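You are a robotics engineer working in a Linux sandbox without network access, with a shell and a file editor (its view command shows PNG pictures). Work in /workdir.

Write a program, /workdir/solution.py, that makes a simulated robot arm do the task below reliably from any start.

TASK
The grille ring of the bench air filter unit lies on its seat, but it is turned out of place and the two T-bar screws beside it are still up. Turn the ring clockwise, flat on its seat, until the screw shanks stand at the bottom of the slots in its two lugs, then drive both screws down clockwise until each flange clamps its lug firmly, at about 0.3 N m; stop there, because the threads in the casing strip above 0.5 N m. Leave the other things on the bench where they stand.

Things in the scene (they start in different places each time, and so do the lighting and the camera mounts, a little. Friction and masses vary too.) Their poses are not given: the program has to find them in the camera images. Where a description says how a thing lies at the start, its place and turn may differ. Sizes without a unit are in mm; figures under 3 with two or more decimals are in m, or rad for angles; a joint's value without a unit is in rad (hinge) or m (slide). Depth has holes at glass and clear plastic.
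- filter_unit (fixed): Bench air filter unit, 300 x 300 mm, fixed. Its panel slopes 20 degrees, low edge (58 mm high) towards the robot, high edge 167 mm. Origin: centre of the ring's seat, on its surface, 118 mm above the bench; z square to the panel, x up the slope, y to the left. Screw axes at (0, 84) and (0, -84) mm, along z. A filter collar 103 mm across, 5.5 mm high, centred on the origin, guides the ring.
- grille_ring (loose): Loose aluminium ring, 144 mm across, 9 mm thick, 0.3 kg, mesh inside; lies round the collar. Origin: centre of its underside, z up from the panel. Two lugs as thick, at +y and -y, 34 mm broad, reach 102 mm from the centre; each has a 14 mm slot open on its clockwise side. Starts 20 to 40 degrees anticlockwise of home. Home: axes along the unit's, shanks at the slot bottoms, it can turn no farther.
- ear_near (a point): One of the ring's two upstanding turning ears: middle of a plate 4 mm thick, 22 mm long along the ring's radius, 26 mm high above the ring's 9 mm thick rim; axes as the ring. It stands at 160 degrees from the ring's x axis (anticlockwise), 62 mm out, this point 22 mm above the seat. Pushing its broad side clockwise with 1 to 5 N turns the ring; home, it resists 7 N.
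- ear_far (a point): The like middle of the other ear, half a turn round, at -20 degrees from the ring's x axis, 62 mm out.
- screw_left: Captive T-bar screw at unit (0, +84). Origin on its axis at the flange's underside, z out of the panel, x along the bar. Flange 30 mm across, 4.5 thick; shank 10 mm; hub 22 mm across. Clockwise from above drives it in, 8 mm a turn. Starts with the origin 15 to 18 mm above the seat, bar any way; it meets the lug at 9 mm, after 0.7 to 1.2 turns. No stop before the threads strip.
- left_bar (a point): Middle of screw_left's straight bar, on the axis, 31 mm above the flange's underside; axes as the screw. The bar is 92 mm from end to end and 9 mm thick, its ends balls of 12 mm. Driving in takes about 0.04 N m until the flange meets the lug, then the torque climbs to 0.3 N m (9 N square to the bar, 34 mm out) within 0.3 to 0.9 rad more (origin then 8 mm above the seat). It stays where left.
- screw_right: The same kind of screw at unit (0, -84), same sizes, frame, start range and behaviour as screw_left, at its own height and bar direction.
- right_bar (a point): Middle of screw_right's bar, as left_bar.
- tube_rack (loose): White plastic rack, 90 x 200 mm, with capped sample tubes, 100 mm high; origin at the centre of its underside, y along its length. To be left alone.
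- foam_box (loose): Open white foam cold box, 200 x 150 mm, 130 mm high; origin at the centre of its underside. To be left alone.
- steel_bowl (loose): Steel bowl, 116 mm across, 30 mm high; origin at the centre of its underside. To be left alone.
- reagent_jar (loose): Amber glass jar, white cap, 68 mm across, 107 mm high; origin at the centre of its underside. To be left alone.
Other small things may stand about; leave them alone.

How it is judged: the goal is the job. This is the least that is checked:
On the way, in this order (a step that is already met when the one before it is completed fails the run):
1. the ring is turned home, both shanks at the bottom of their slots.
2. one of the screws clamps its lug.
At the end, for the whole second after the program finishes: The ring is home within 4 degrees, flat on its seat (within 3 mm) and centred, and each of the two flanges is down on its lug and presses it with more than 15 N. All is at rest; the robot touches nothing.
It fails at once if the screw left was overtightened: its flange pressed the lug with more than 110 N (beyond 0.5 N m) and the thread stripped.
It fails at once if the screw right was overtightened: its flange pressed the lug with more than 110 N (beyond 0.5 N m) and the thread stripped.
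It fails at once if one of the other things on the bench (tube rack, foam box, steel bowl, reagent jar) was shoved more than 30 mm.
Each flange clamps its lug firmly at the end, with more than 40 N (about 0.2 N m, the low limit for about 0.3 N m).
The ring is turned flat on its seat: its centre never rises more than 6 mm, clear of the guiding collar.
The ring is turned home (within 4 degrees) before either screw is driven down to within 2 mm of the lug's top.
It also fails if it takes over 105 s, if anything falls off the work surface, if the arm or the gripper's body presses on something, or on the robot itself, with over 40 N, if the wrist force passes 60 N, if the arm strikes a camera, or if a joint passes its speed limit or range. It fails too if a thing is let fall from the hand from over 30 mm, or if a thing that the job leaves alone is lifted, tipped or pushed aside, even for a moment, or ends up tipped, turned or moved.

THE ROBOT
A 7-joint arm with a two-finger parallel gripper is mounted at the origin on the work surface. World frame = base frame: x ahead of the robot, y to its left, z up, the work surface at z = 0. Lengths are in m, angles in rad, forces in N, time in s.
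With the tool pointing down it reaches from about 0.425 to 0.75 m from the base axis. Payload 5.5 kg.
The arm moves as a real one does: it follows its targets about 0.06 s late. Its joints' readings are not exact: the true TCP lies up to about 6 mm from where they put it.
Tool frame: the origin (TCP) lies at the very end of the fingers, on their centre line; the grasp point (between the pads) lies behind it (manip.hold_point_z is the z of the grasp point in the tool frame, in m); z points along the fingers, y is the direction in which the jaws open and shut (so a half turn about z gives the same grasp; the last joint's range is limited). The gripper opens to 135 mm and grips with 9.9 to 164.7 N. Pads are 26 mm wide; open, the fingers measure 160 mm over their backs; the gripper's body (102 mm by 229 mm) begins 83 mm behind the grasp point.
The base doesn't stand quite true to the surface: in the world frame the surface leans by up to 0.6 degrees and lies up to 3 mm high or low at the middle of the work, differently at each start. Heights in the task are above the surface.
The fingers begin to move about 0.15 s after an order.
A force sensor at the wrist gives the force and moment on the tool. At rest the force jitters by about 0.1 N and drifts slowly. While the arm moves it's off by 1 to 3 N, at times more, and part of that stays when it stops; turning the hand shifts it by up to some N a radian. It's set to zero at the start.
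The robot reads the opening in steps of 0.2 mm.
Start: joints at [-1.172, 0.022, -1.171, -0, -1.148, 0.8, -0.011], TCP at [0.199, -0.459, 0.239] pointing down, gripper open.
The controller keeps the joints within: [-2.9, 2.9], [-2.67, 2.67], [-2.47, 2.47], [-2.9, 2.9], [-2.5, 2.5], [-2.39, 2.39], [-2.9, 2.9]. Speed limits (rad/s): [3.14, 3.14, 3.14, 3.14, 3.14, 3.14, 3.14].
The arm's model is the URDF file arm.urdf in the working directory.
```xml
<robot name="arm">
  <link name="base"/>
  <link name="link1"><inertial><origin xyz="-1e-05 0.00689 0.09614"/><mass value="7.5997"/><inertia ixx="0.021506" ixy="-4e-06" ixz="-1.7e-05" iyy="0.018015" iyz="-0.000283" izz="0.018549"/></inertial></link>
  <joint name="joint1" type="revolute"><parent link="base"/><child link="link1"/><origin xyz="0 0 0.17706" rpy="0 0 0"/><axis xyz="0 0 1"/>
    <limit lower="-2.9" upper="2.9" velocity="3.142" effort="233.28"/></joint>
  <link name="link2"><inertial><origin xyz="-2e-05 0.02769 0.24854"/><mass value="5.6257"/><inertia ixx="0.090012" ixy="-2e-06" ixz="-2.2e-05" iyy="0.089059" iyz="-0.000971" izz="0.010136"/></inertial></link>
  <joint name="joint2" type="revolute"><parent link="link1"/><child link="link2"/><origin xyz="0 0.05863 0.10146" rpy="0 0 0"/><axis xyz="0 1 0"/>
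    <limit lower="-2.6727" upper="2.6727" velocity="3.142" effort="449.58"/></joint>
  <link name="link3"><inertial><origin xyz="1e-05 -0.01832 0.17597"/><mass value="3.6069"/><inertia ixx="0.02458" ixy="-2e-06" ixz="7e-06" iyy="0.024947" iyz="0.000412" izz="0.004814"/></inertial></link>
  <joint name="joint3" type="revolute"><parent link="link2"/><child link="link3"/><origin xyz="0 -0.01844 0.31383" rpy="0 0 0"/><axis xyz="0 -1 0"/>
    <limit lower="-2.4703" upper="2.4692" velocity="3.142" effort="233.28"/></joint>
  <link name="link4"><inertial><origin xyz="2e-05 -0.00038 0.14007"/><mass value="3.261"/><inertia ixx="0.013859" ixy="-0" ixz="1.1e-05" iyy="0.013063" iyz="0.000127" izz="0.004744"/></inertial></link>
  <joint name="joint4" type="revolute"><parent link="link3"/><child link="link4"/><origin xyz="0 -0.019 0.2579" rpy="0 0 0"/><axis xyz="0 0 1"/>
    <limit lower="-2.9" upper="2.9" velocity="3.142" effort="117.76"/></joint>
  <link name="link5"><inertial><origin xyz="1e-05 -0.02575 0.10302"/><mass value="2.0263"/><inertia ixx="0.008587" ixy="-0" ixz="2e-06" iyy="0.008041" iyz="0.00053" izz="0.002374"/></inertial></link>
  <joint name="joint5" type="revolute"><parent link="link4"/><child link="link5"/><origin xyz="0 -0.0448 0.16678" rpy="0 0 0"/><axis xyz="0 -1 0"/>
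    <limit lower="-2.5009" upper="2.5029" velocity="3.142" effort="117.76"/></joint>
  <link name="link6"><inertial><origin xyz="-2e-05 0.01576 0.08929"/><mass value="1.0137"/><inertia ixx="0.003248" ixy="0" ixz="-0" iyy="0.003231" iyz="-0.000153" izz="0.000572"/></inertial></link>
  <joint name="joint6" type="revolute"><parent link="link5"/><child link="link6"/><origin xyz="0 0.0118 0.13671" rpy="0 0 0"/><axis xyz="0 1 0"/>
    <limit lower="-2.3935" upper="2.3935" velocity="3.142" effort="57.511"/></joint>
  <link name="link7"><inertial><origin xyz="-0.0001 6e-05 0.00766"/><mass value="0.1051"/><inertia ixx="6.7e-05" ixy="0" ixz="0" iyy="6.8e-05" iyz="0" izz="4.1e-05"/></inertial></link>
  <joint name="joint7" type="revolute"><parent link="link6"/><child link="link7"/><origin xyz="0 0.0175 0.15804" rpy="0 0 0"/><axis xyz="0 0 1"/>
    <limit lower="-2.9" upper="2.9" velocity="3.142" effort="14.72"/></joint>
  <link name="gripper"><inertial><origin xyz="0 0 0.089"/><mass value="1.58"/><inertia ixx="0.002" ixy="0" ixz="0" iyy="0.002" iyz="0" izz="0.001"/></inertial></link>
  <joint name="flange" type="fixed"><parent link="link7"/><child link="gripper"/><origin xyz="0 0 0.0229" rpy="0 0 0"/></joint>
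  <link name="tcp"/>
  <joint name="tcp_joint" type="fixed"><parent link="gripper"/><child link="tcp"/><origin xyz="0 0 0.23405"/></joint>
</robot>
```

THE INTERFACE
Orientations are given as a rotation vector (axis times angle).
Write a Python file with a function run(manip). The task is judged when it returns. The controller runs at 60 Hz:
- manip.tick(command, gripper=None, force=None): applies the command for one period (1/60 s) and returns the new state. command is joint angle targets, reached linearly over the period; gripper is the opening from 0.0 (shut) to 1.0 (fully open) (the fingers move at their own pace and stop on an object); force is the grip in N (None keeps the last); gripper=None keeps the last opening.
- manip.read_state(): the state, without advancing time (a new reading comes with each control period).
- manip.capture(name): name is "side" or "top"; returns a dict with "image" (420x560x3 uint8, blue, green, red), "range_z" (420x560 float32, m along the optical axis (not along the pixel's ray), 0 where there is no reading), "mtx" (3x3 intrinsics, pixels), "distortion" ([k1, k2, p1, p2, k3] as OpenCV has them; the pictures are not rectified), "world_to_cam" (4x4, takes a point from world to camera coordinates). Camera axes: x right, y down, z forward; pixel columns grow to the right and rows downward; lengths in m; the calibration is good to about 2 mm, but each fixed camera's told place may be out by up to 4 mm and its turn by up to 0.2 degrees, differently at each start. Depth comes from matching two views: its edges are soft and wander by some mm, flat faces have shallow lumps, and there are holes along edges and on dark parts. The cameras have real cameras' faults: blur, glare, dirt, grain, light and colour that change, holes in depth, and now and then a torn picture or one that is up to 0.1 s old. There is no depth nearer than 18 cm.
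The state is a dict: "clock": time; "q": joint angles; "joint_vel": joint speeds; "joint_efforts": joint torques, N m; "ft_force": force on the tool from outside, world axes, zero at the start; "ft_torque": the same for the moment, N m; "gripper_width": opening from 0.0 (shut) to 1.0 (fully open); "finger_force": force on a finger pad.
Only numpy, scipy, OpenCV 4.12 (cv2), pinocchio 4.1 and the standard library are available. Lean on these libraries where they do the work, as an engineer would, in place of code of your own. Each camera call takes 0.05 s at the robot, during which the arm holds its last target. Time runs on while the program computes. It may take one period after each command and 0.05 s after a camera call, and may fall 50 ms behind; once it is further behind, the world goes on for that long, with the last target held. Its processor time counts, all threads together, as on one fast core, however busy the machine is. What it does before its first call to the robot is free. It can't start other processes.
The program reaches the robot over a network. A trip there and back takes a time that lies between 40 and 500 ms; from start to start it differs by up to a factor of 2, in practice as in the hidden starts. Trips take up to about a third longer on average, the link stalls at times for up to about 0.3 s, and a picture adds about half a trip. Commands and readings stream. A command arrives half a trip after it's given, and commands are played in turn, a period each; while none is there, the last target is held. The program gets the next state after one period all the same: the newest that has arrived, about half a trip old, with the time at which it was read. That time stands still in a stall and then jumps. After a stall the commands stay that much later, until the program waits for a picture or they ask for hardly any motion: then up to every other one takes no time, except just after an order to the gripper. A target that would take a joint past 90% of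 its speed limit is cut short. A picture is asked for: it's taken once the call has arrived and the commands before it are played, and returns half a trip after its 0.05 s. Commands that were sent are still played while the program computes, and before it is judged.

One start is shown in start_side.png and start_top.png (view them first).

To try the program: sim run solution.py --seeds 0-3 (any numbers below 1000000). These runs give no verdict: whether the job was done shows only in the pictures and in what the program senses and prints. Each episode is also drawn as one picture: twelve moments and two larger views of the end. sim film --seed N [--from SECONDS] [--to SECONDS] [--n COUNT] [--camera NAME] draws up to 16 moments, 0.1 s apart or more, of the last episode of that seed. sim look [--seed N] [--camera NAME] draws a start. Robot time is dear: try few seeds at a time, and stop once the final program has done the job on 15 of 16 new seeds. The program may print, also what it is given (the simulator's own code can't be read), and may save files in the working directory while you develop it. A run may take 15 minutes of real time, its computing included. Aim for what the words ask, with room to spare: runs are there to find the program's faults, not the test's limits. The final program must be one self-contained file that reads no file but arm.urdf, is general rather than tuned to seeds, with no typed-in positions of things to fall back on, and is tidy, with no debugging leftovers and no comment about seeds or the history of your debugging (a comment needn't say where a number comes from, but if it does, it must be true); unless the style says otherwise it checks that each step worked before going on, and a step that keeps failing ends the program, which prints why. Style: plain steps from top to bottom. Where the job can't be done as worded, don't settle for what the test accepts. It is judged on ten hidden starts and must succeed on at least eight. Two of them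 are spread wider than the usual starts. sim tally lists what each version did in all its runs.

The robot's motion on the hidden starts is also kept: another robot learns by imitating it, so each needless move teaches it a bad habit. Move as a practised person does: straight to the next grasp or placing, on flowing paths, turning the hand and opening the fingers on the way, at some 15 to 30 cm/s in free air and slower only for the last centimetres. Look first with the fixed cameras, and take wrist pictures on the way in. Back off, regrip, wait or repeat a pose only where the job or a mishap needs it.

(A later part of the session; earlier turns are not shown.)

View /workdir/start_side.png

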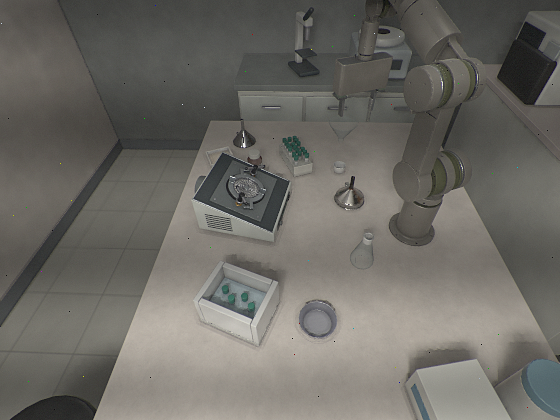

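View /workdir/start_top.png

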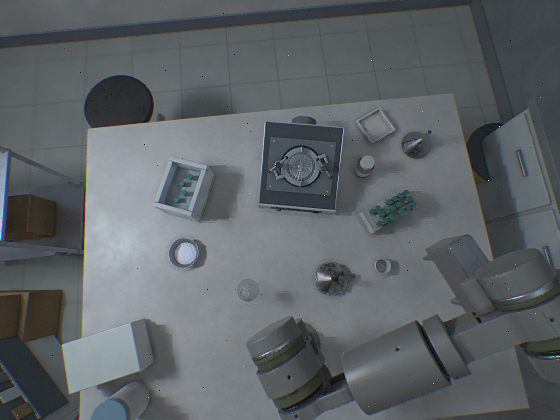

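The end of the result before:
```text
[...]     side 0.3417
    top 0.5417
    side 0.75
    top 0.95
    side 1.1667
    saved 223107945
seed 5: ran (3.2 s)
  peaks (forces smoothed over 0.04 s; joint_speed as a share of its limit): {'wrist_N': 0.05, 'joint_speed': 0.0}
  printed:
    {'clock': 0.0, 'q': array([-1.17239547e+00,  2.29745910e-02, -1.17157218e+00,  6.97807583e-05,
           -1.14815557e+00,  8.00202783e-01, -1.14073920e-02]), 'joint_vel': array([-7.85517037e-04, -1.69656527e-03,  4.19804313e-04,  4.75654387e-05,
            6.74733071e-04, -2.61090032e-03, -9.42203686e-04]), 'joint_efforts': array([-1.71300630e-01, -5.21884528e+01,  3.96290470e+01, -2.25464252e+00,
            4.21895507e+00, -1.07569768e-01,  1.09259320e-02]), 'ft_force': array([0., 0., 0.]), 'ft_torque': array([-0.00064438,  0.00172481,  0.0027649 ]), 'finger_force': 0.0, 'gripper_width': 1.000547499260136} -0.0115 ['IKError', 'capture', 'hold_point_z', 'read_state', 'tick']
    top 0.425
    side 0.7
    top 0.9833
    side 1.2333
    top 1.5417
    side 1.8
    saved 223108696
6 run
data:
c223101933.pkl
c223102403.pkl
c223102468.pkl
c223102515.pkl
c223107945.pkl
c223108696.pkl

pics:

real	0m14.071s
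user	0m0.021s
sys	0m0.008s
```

```bash
cd /workdir/data; mv c223102403.pkl s0.pkl; mv c223101933.pkl s1.pkl; mv c223102515.pkl s2.pkl; mv c223102468.pkl s3.pkl; mv c223107945.pkl s4.pkl; mv c223108696.pkl s5.pkl; cd ..; cat > /tmp/v.py <<'E'
import pickle,cv2,numpy as np
np.set_printoptions(precision=4,suppress=True)
rows=[]
for s in range(6):
    d=pickle.load(open(f'data/s{s}.pkl','rb'))
    r=[]
    for n in ('top','side'):
        c=d[n][0]
        if s<2: print(n,c['mtx'],c['distortion'],np.linalg.inv(c['world_to_cam']))
        z=c['range_z']; v=cv2.applyColorMap(np.clip((z-0.7)/1.0*255,0,255).astype(np.uint8),cv2.COLORMAP_TURBO); v[z==0]=0
        r+=[c['image'],v]
    rows.append(np.hstack(r))
cv2.imwrite('/tmp/a.png',np.vstack(rows[:3]));cv2.imwrite('/tmp/b.png',np.vstack(rows[3:]))
E
python3 /tmp/v.py
```

View /tmp/a.png

View /tmp/b.png

```text
top [[320.8888   0.     280.62  ]
 [  0.     320.9413 202.71  ]
 [  0.       0.       1.    ]] [-0.0328  0.0366 -0.0002  0.     -0.0126] [[-0.0249 -0.9795  0.1997  0.2776]
 [-0.9997  0.0259  0.0025 -0.0005]
 [-0.0076 -0.1996 -0.9799  1.2389]
 [ 0.      0.      0.      1.    ]]
side [[320.5563   0.     281.67  ]
 [  0.     320.6525 203.8388]
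 [  0.       0.       1.    ]] [-0.0326  0.0369 -0.0002 -0.0002 -0.0128] [[-0.9951 -0.0792  0.0599  0.4381]
 [-0.0983  0.7028 -0.7045  0.8221]
 [ 0.0137 -0.7069 -0.7072  0.9411]
 [ 0.      0.      0.      1.    ]]
top [[320.8888   0.     280.62  ]
 [  0.     320.9413 202.71  ]
 [  0.       0.       1.    ]] [-0.0328  0.0366 -0.0002  0.     -0.0126] [[-0.0411 -0.979   0.1995  0.2727]
 [-0.9991  0.0417 -0.0011  0.0169]
 [-0.0072 -0.1994 -0.9799  1.2606]
 [ 0.      0.      0.      1.    ]]
side [[320.5563   0.     281.67  ]
 [  0.     320.6525 203.8388]
 [  0.       0.       1.    ]] [-0.0326  0.0369 -0.0002 -0.0002 -0.0128] [[-0.9979 -0.0406  0.051   0.4453]
 [-0.0647  0.7076 -0.7037  0.8423]
 [-0.0075 -0.7055 -0.7087  0.948 ]
 [ 0.      0.      0.      1.    ]]
```

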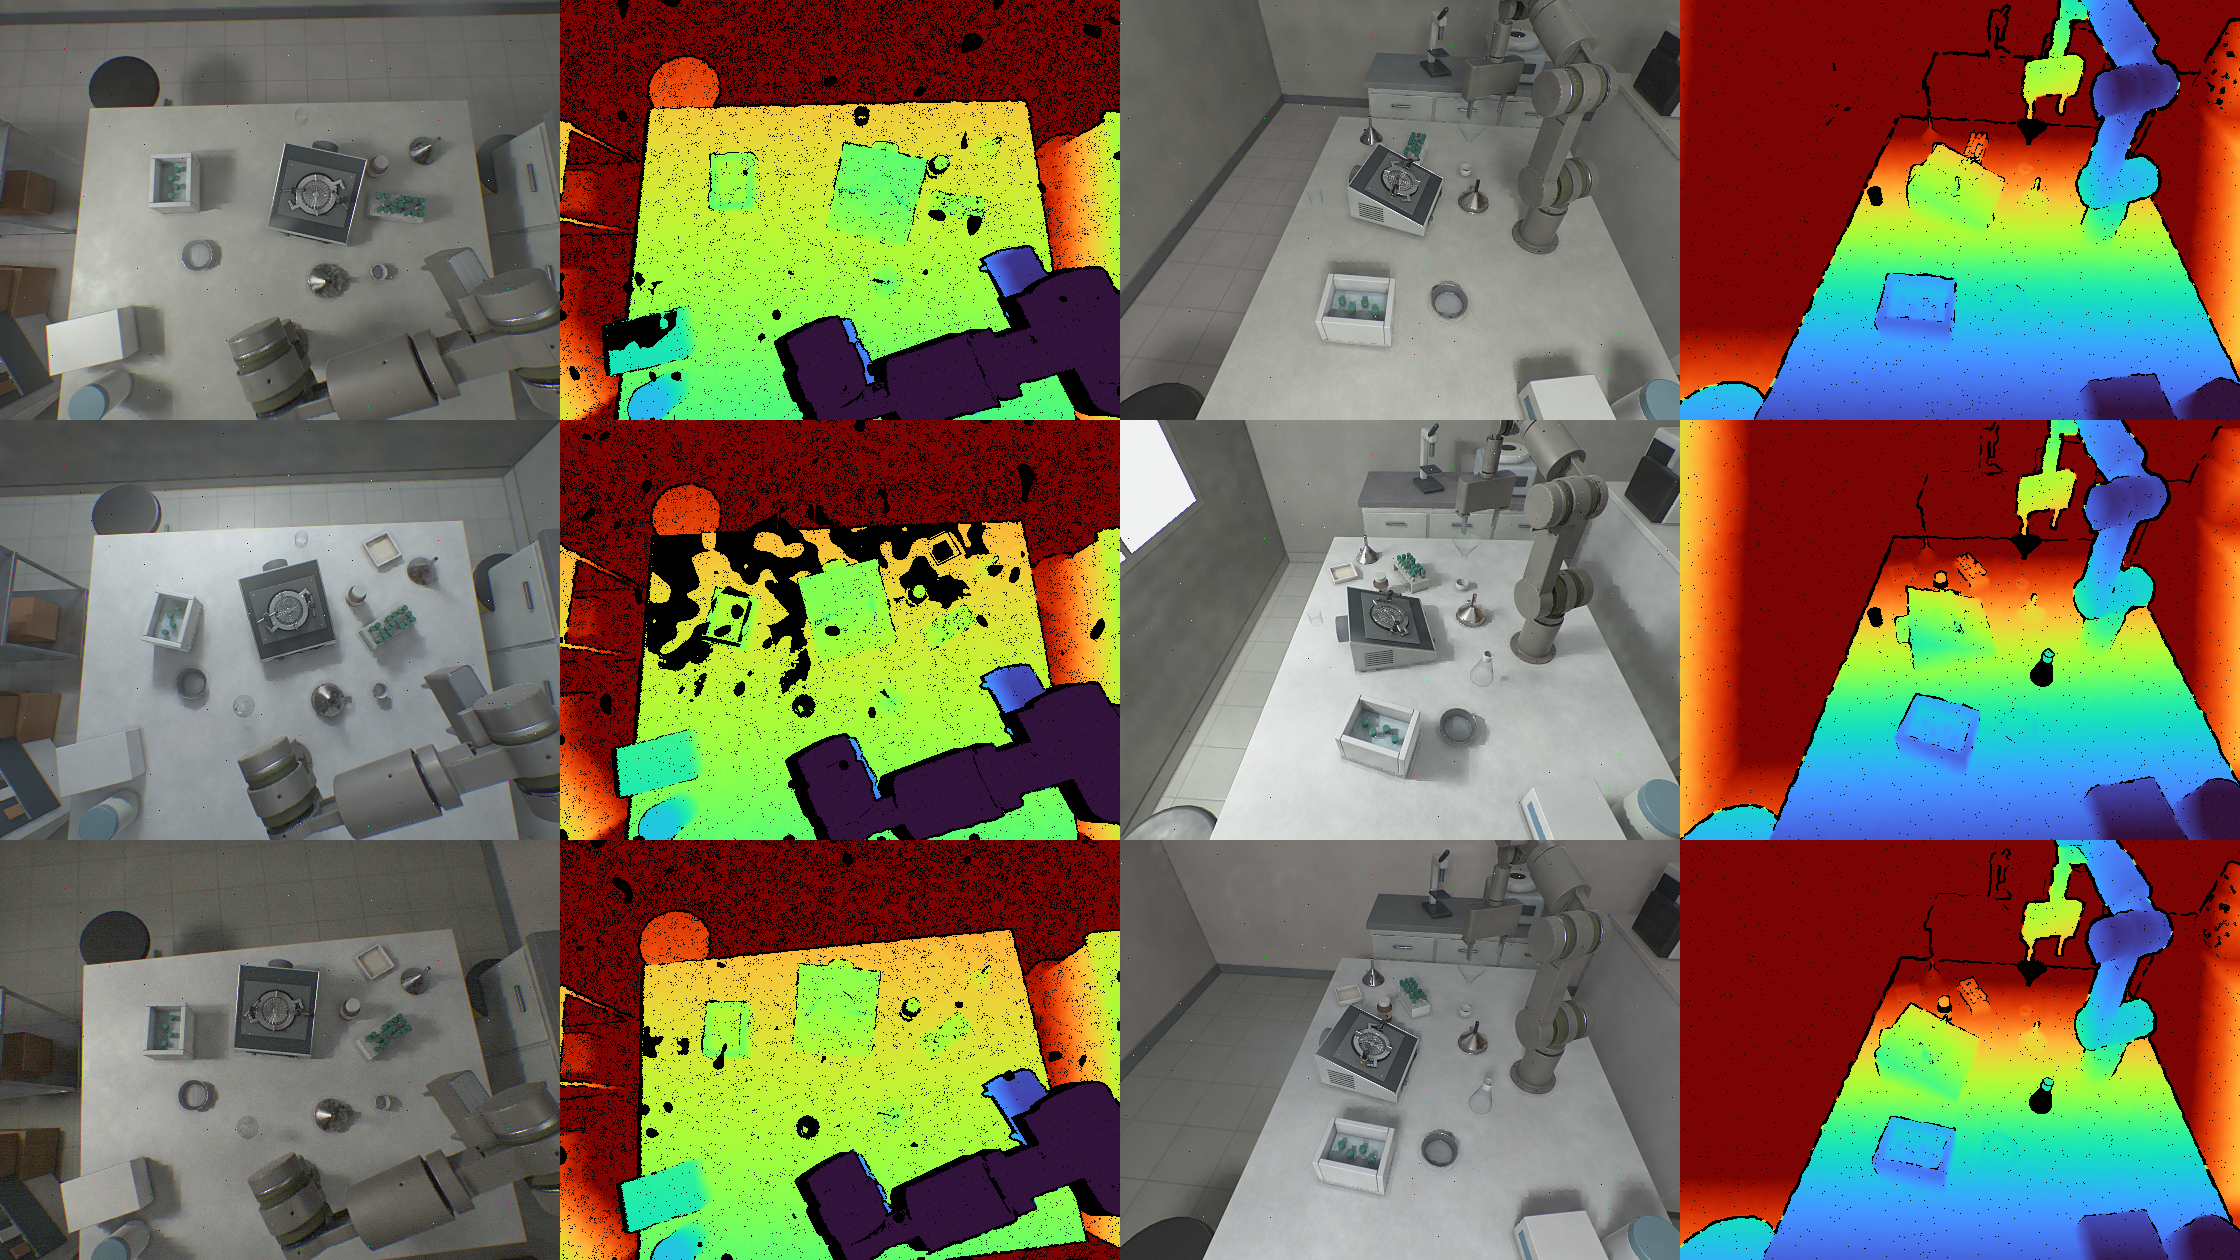

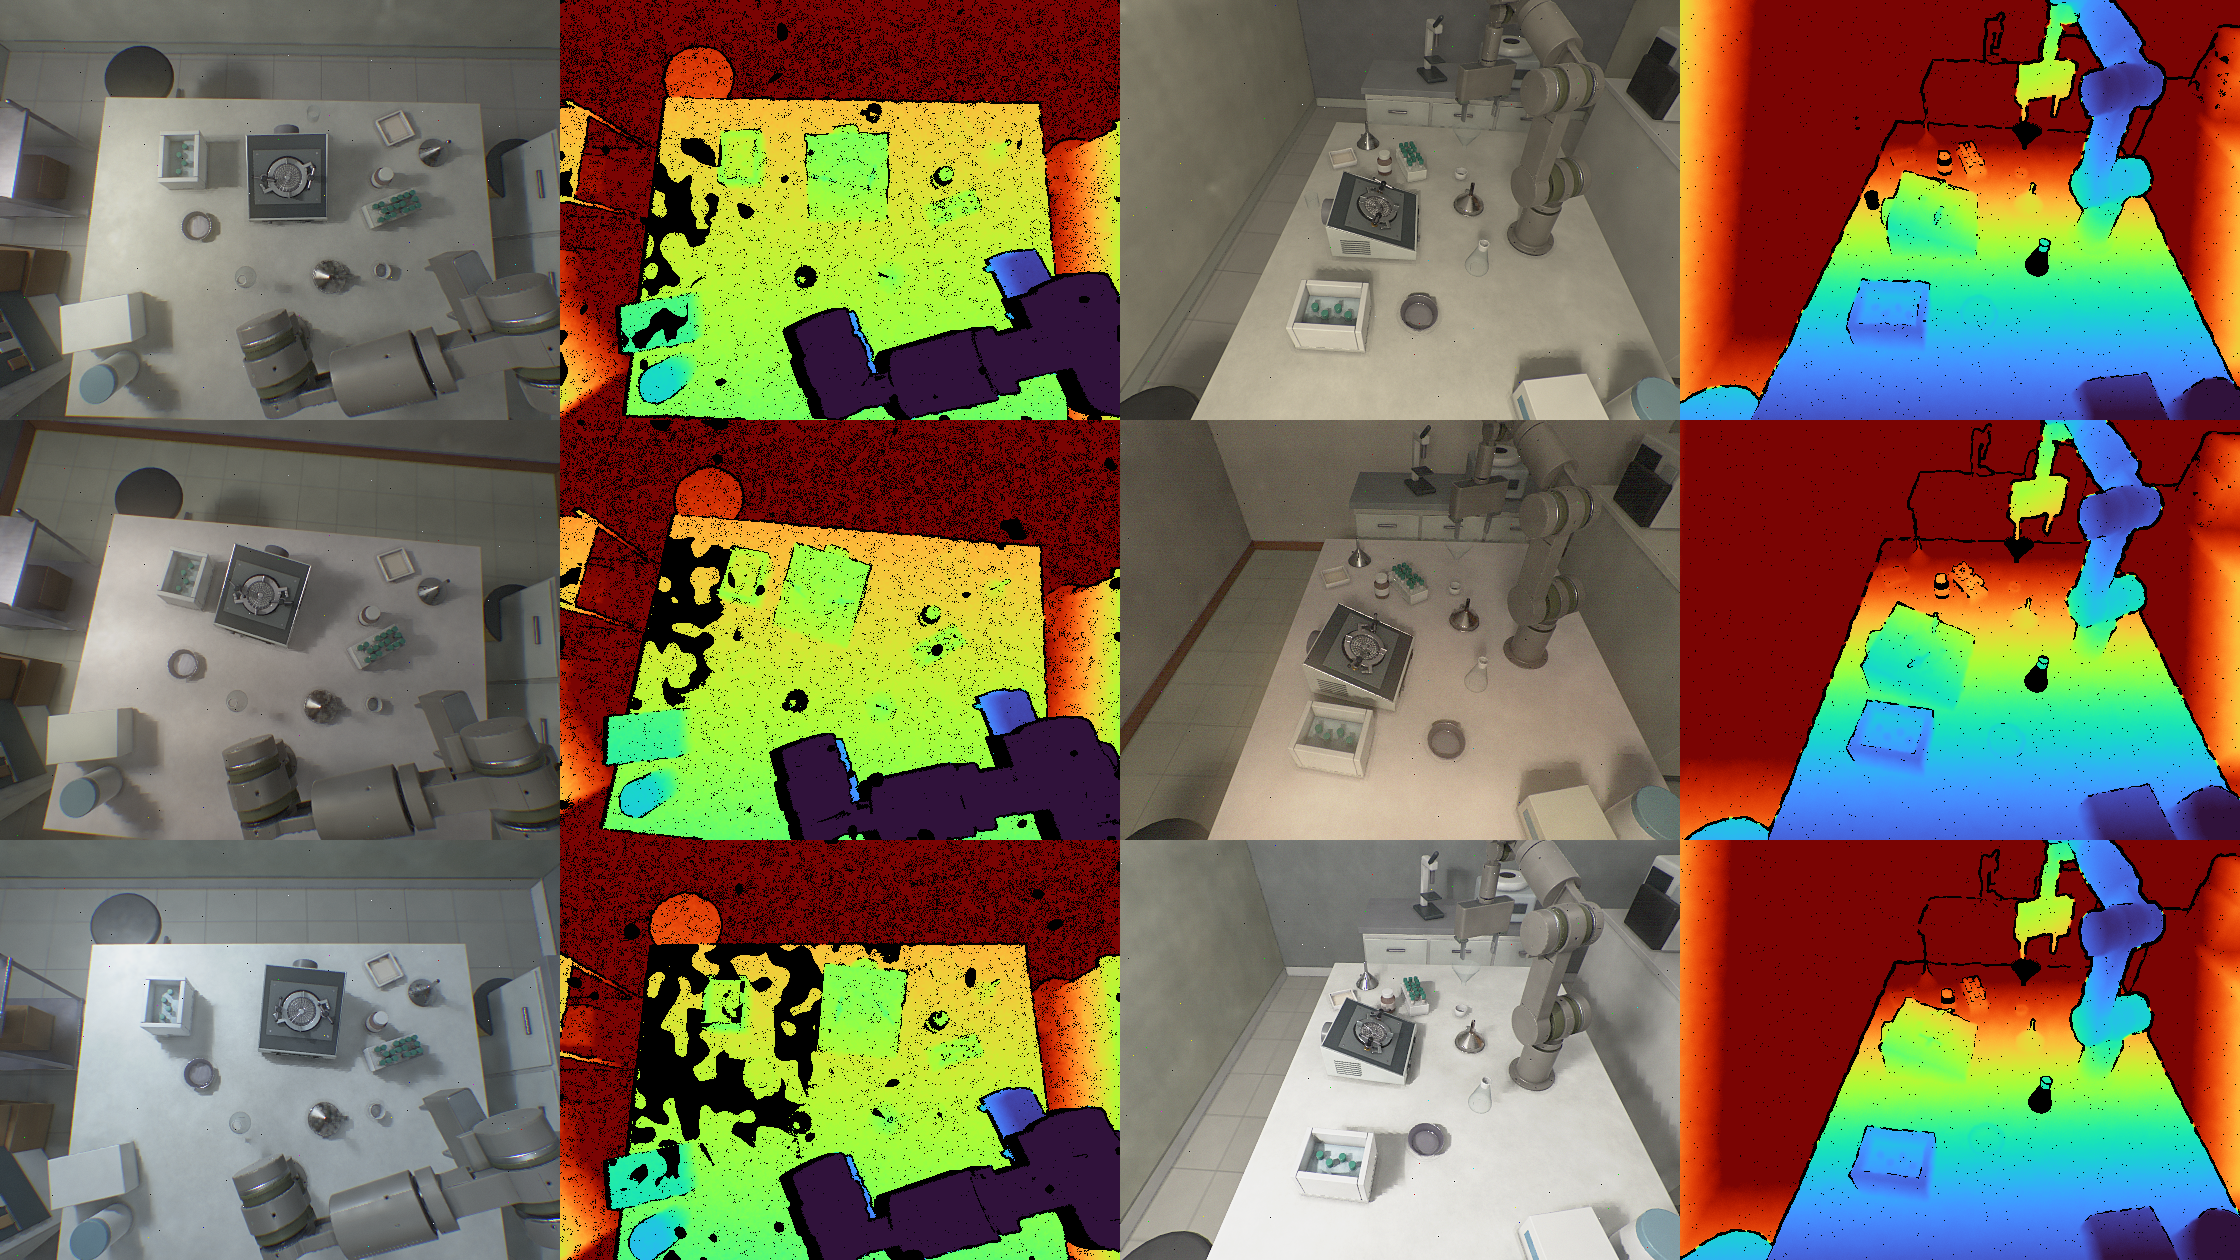

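```bash
cd /workdir; cat > /tmp/p.py <<'E'
import pickle,cv2,numpy as np,time
from scipy import ndimage
np.set_printoptions(precision=4,suppress=True)
def cloud(c):
    h,w=c['range_z'].shape
    uv=np.stack(np.meshgrid(np.arange(w),np.arange(h)),-1).reshape(-1,1,2).astype(np.float32)
    r=cv2.undistortPoints(uv,c['mtx'],np.asarray(c['distortion'])).reshape(h,w,2)
    z=c['range_z']; P=np.dstack([r*z[...,None],z]); T=np.linalg.inv(c['world_to_cam'])
    return P@T[:3,:3].T+T[:3,3], z>0
def panel(c):
    P,ok=cloud(c)
    w=cv2.GaussianBlur(ok.astype(float),(0,0),2.5)
    S=cv2.GaussianBlur(P*ok[...,None],(0,0),2.5)/np.maximum(w,1e-6)[...,None]
    n=np.cross(np.gradient(S,axis=0),np.gradient(S,axis=1)); n/=np.linalg.norm(n,axis=2,keepdims=True)+1e-12
    tilt=np.degrees(np.arccos(n[...,2]))
    m=ok&(abs(tilt-20)<8)&(n[...,0]<0)&(P[...,2]>.05)&(P[...,2]<.18)&(np.hypot(P[...,0],P[...,1])<1)&(P[...,0]>.2)
    l,k=ndimage.label(m); m=l==np.argmax(np.bincount(l[m]))
    for tol in (.008,.005,.004,.004):
        o=P[m].mean(0); N=np.linalg.svd(P[m]-o,full_matrices=False)[2][2]; N*=np.sign(N[2])
        m=ok&(abs((P-o)@N)<tol)&(P[...,2]>.04)&(np.linalg.norm(P-o,axis=2)<.3)
        l,k=ndimage.label(m); m=l==np.argmax(np.bincount(l[m]))
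    x=np.array([0,0,1.])-N*N[2]; x/=np.linalg.norm(x); R=np.c_[x,np.cross(N,x),N]
    L=(P[m]-o)@R; lo,hi=np.percentile(L,[1,99],axis=0); o=o+R[:,:2]@((lo+hi)/2)[:2]
    t=ok&(abs(P[...,2])<.012)&(np.linalg.norm(P-o,axis=2)<.4)
    tb=np.linalg.lstsq(np.c_[P[t][:,:2]-o[:2],np.ones(t.sum())],P[t][:,2],rcond=None)[0]
    return o,R,hi-lo,tb,P,ok
def rect(c,o,R,h,half=.18,res=.00075,img=None):
    g=np.arange(half,-half,-res); X,Y=np.meshgrid(g,g,indexing='ij')
    W=o+np.dstack([X,Y,X*0+h])@R.T; T=c['world_to_cam']
    uv=cv2.projectPoints(W.reshape(-1,3),cv2.Rodrigues(T[:3,:3])[0],T[:3,3],c['mtx'],np.asarray(c['distortion']))[0].reshape(*X.shape,2).astype(np.float32)
    return cv2.remap(c['image'] if img is None else img,uv,None,cv2.INTER_CUBIC)
if __name__=='__main__':
  rows=[]
  for s in range(6):
    d=pickle.load(open(f'data/s{s}.pkl','rb')); r=[]
    for n in ('top','side'):
        for c in d[n][:2]:
            o,R,e,tb,P,ok=panel(c)
            print(s,n,o,np.degrees([np.arccos(R[2,2]),np.arctan2(R[1,0],R[0,0])]),e,tb)
        r.append(cv2.convertScaleAbs(rect(c,o,R,0.0),alpha=1.5))
        H=np.clip(((P-o)@R[:,2]+.01)/.06*255,0,255).astype(np.uint8); v=cv2.applyColorMap(H,cv2.COLORMAP_TURBO); v[~ok]=0
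        r.append(rect(c,o,R,0,img=v))
    rows.append(np.hstack(r))
  cv2.imwrite('/tmp/a.png',np.vstack(rows[:3]));cv2.imwrite('/tmp/b.png',np.vstack(rows[3:]))
E
python3 /tmp/p.py
```

View /tmp/a.png

View /tmp/b.png

```text
0 top [ 0.5992 -0.1404  0.145 ] [ 16.4662 -13.1079] [0.1625 0.2821 0.0077] [-0.0013  0.0057  0.0037]
0 top [ 0.5997 -0.1433  0.146 ] [ 18.7483 -11.1907] [0.1573 0.2761 0.0077] [-0.0014  0.0048  0.0037]
0 side [ 0.5266 -0.1122  0.1165] [ 19.4944 -14.3484] [0.2999 0.2839 0.0077] [-0.0028  0.0061  0.0034]
0 side [ 0.5124 -0.1057  0.1121] [ 20.1232 -14.9267] [0.2684 0.2753 0.0077] [-0.0036  0.0059  0.0034]
1 top [0.6285 0.0076 0.1422] [14.973  13.6446] [0.1408 0.2603 0.0078] [-0.0067  0.0025 -0.0017]
1 top [0.6249 0.0117 0.1422] [16.6294 12.451 ] [0.1438 0.2663 0.0078] [-0.0069  0.0027 -0.0015]
1 side [0.5915 0.0057 0.1311] [15.3681  9.4289] [0.2131 0.2644 0.0076] [-0.01   -0.0039 -0.0035]
1 side [ 0.5516 -0.0144  0.1114] [19.4693 11.4125] [0.3005 0.2829 0.0077] [-0.0094 -0.0033 -0.0031]
2 top [ 0.718  -0.0093  0.1519] [15.138  -9.7922] [0.1229 0.2788 0.0078] [0.0015 0.0042 0.0031]
2 top [ 0.7124 -0.0053  0.1494] [15.2198 -9.3757] [0.135  0.2742 0.0078] [0.0014 0.0059 0.0029]
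2 side [0.6584 0.0229 0.1255] [ 19.0132 -12.4719] [0.2521 0.2754 0.0077] [0.0058 0.008  0.0009]
2 side [0.6324 0.0251 0.1141] [ 20.5554 -10.9644] [0.305  0.2807 0.0078] [0.0057 0.008  0.001 ]
3 top [0.6756 0.011  0.1477] [15.7563  1.9291] [0.1131 0.2771 0.0077] [ 0.0082  0.0012 -0.0017]
3 top [0.6211 0.0279 0.1311] [16.4538 -1.1948] [0.224  0.2507 0.0079] [ 0.0078  0.0016 -0.0022]
3 side [0.5782 0.0204 0.1161] [20.5623  0.1638] [0.2983 0.2878 0.0078] [ 0.0094 -0.0002  0.0016]
3 side [0.5784 0.0196 0.1157] [20.5756  0.2692] [0.302  0.2871 0.0078] [0.0089 0.0002 0.0015]
4 top [0.6498 0.0917 0.1305] [ 15.0678 -13.1249] [0.2169 0.255  0.0078] [-0.0051 -0.0006 -0.0041]
4 top [0.7155 0.0847 0.148 ] [ 15.0204 -16.5737] [0.0866 0.2791 0.0077] [-0.0069  0.0008 -0.0044]
4 side [0.6153 0.1201 0.113 ] [ 19.1487 -15.909 ] [0.2993 0.2795 0.0077] [-0.0075  0.0012 -0.0035]
4 side [0.6116 0.1141 0.1103] [ 19.5782 -14.0019] [0.3066 0.2854 0.0077] [-0.007   0.0019 -0.0034]
5 top [ 0.5283 -0.0752  0.0796] [20.963  -4.3715] [0.1294 0.2552 0.0078] [-0.0003  0.0056 -0.0027]
5 top [ 0.6561 -0.0758  0.1305] [16.3019 -6.2414] [0.2224 0.2802 0.0078] [ 0.0025  0.0048 -0.0023]
5 side [ 0.617  -0.0641  0.111 ] [20.0387 -5.397 ] [0.3067 0.2861 0.0077] [-0.0001  0.0076 -0.0017]
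5 side [ 0.6183 -0.0601  0.1134] [19.7767 -6.8215] [0.3012 0.2775 0.0078] [-0.0009  0.0079 -0.0017]
```

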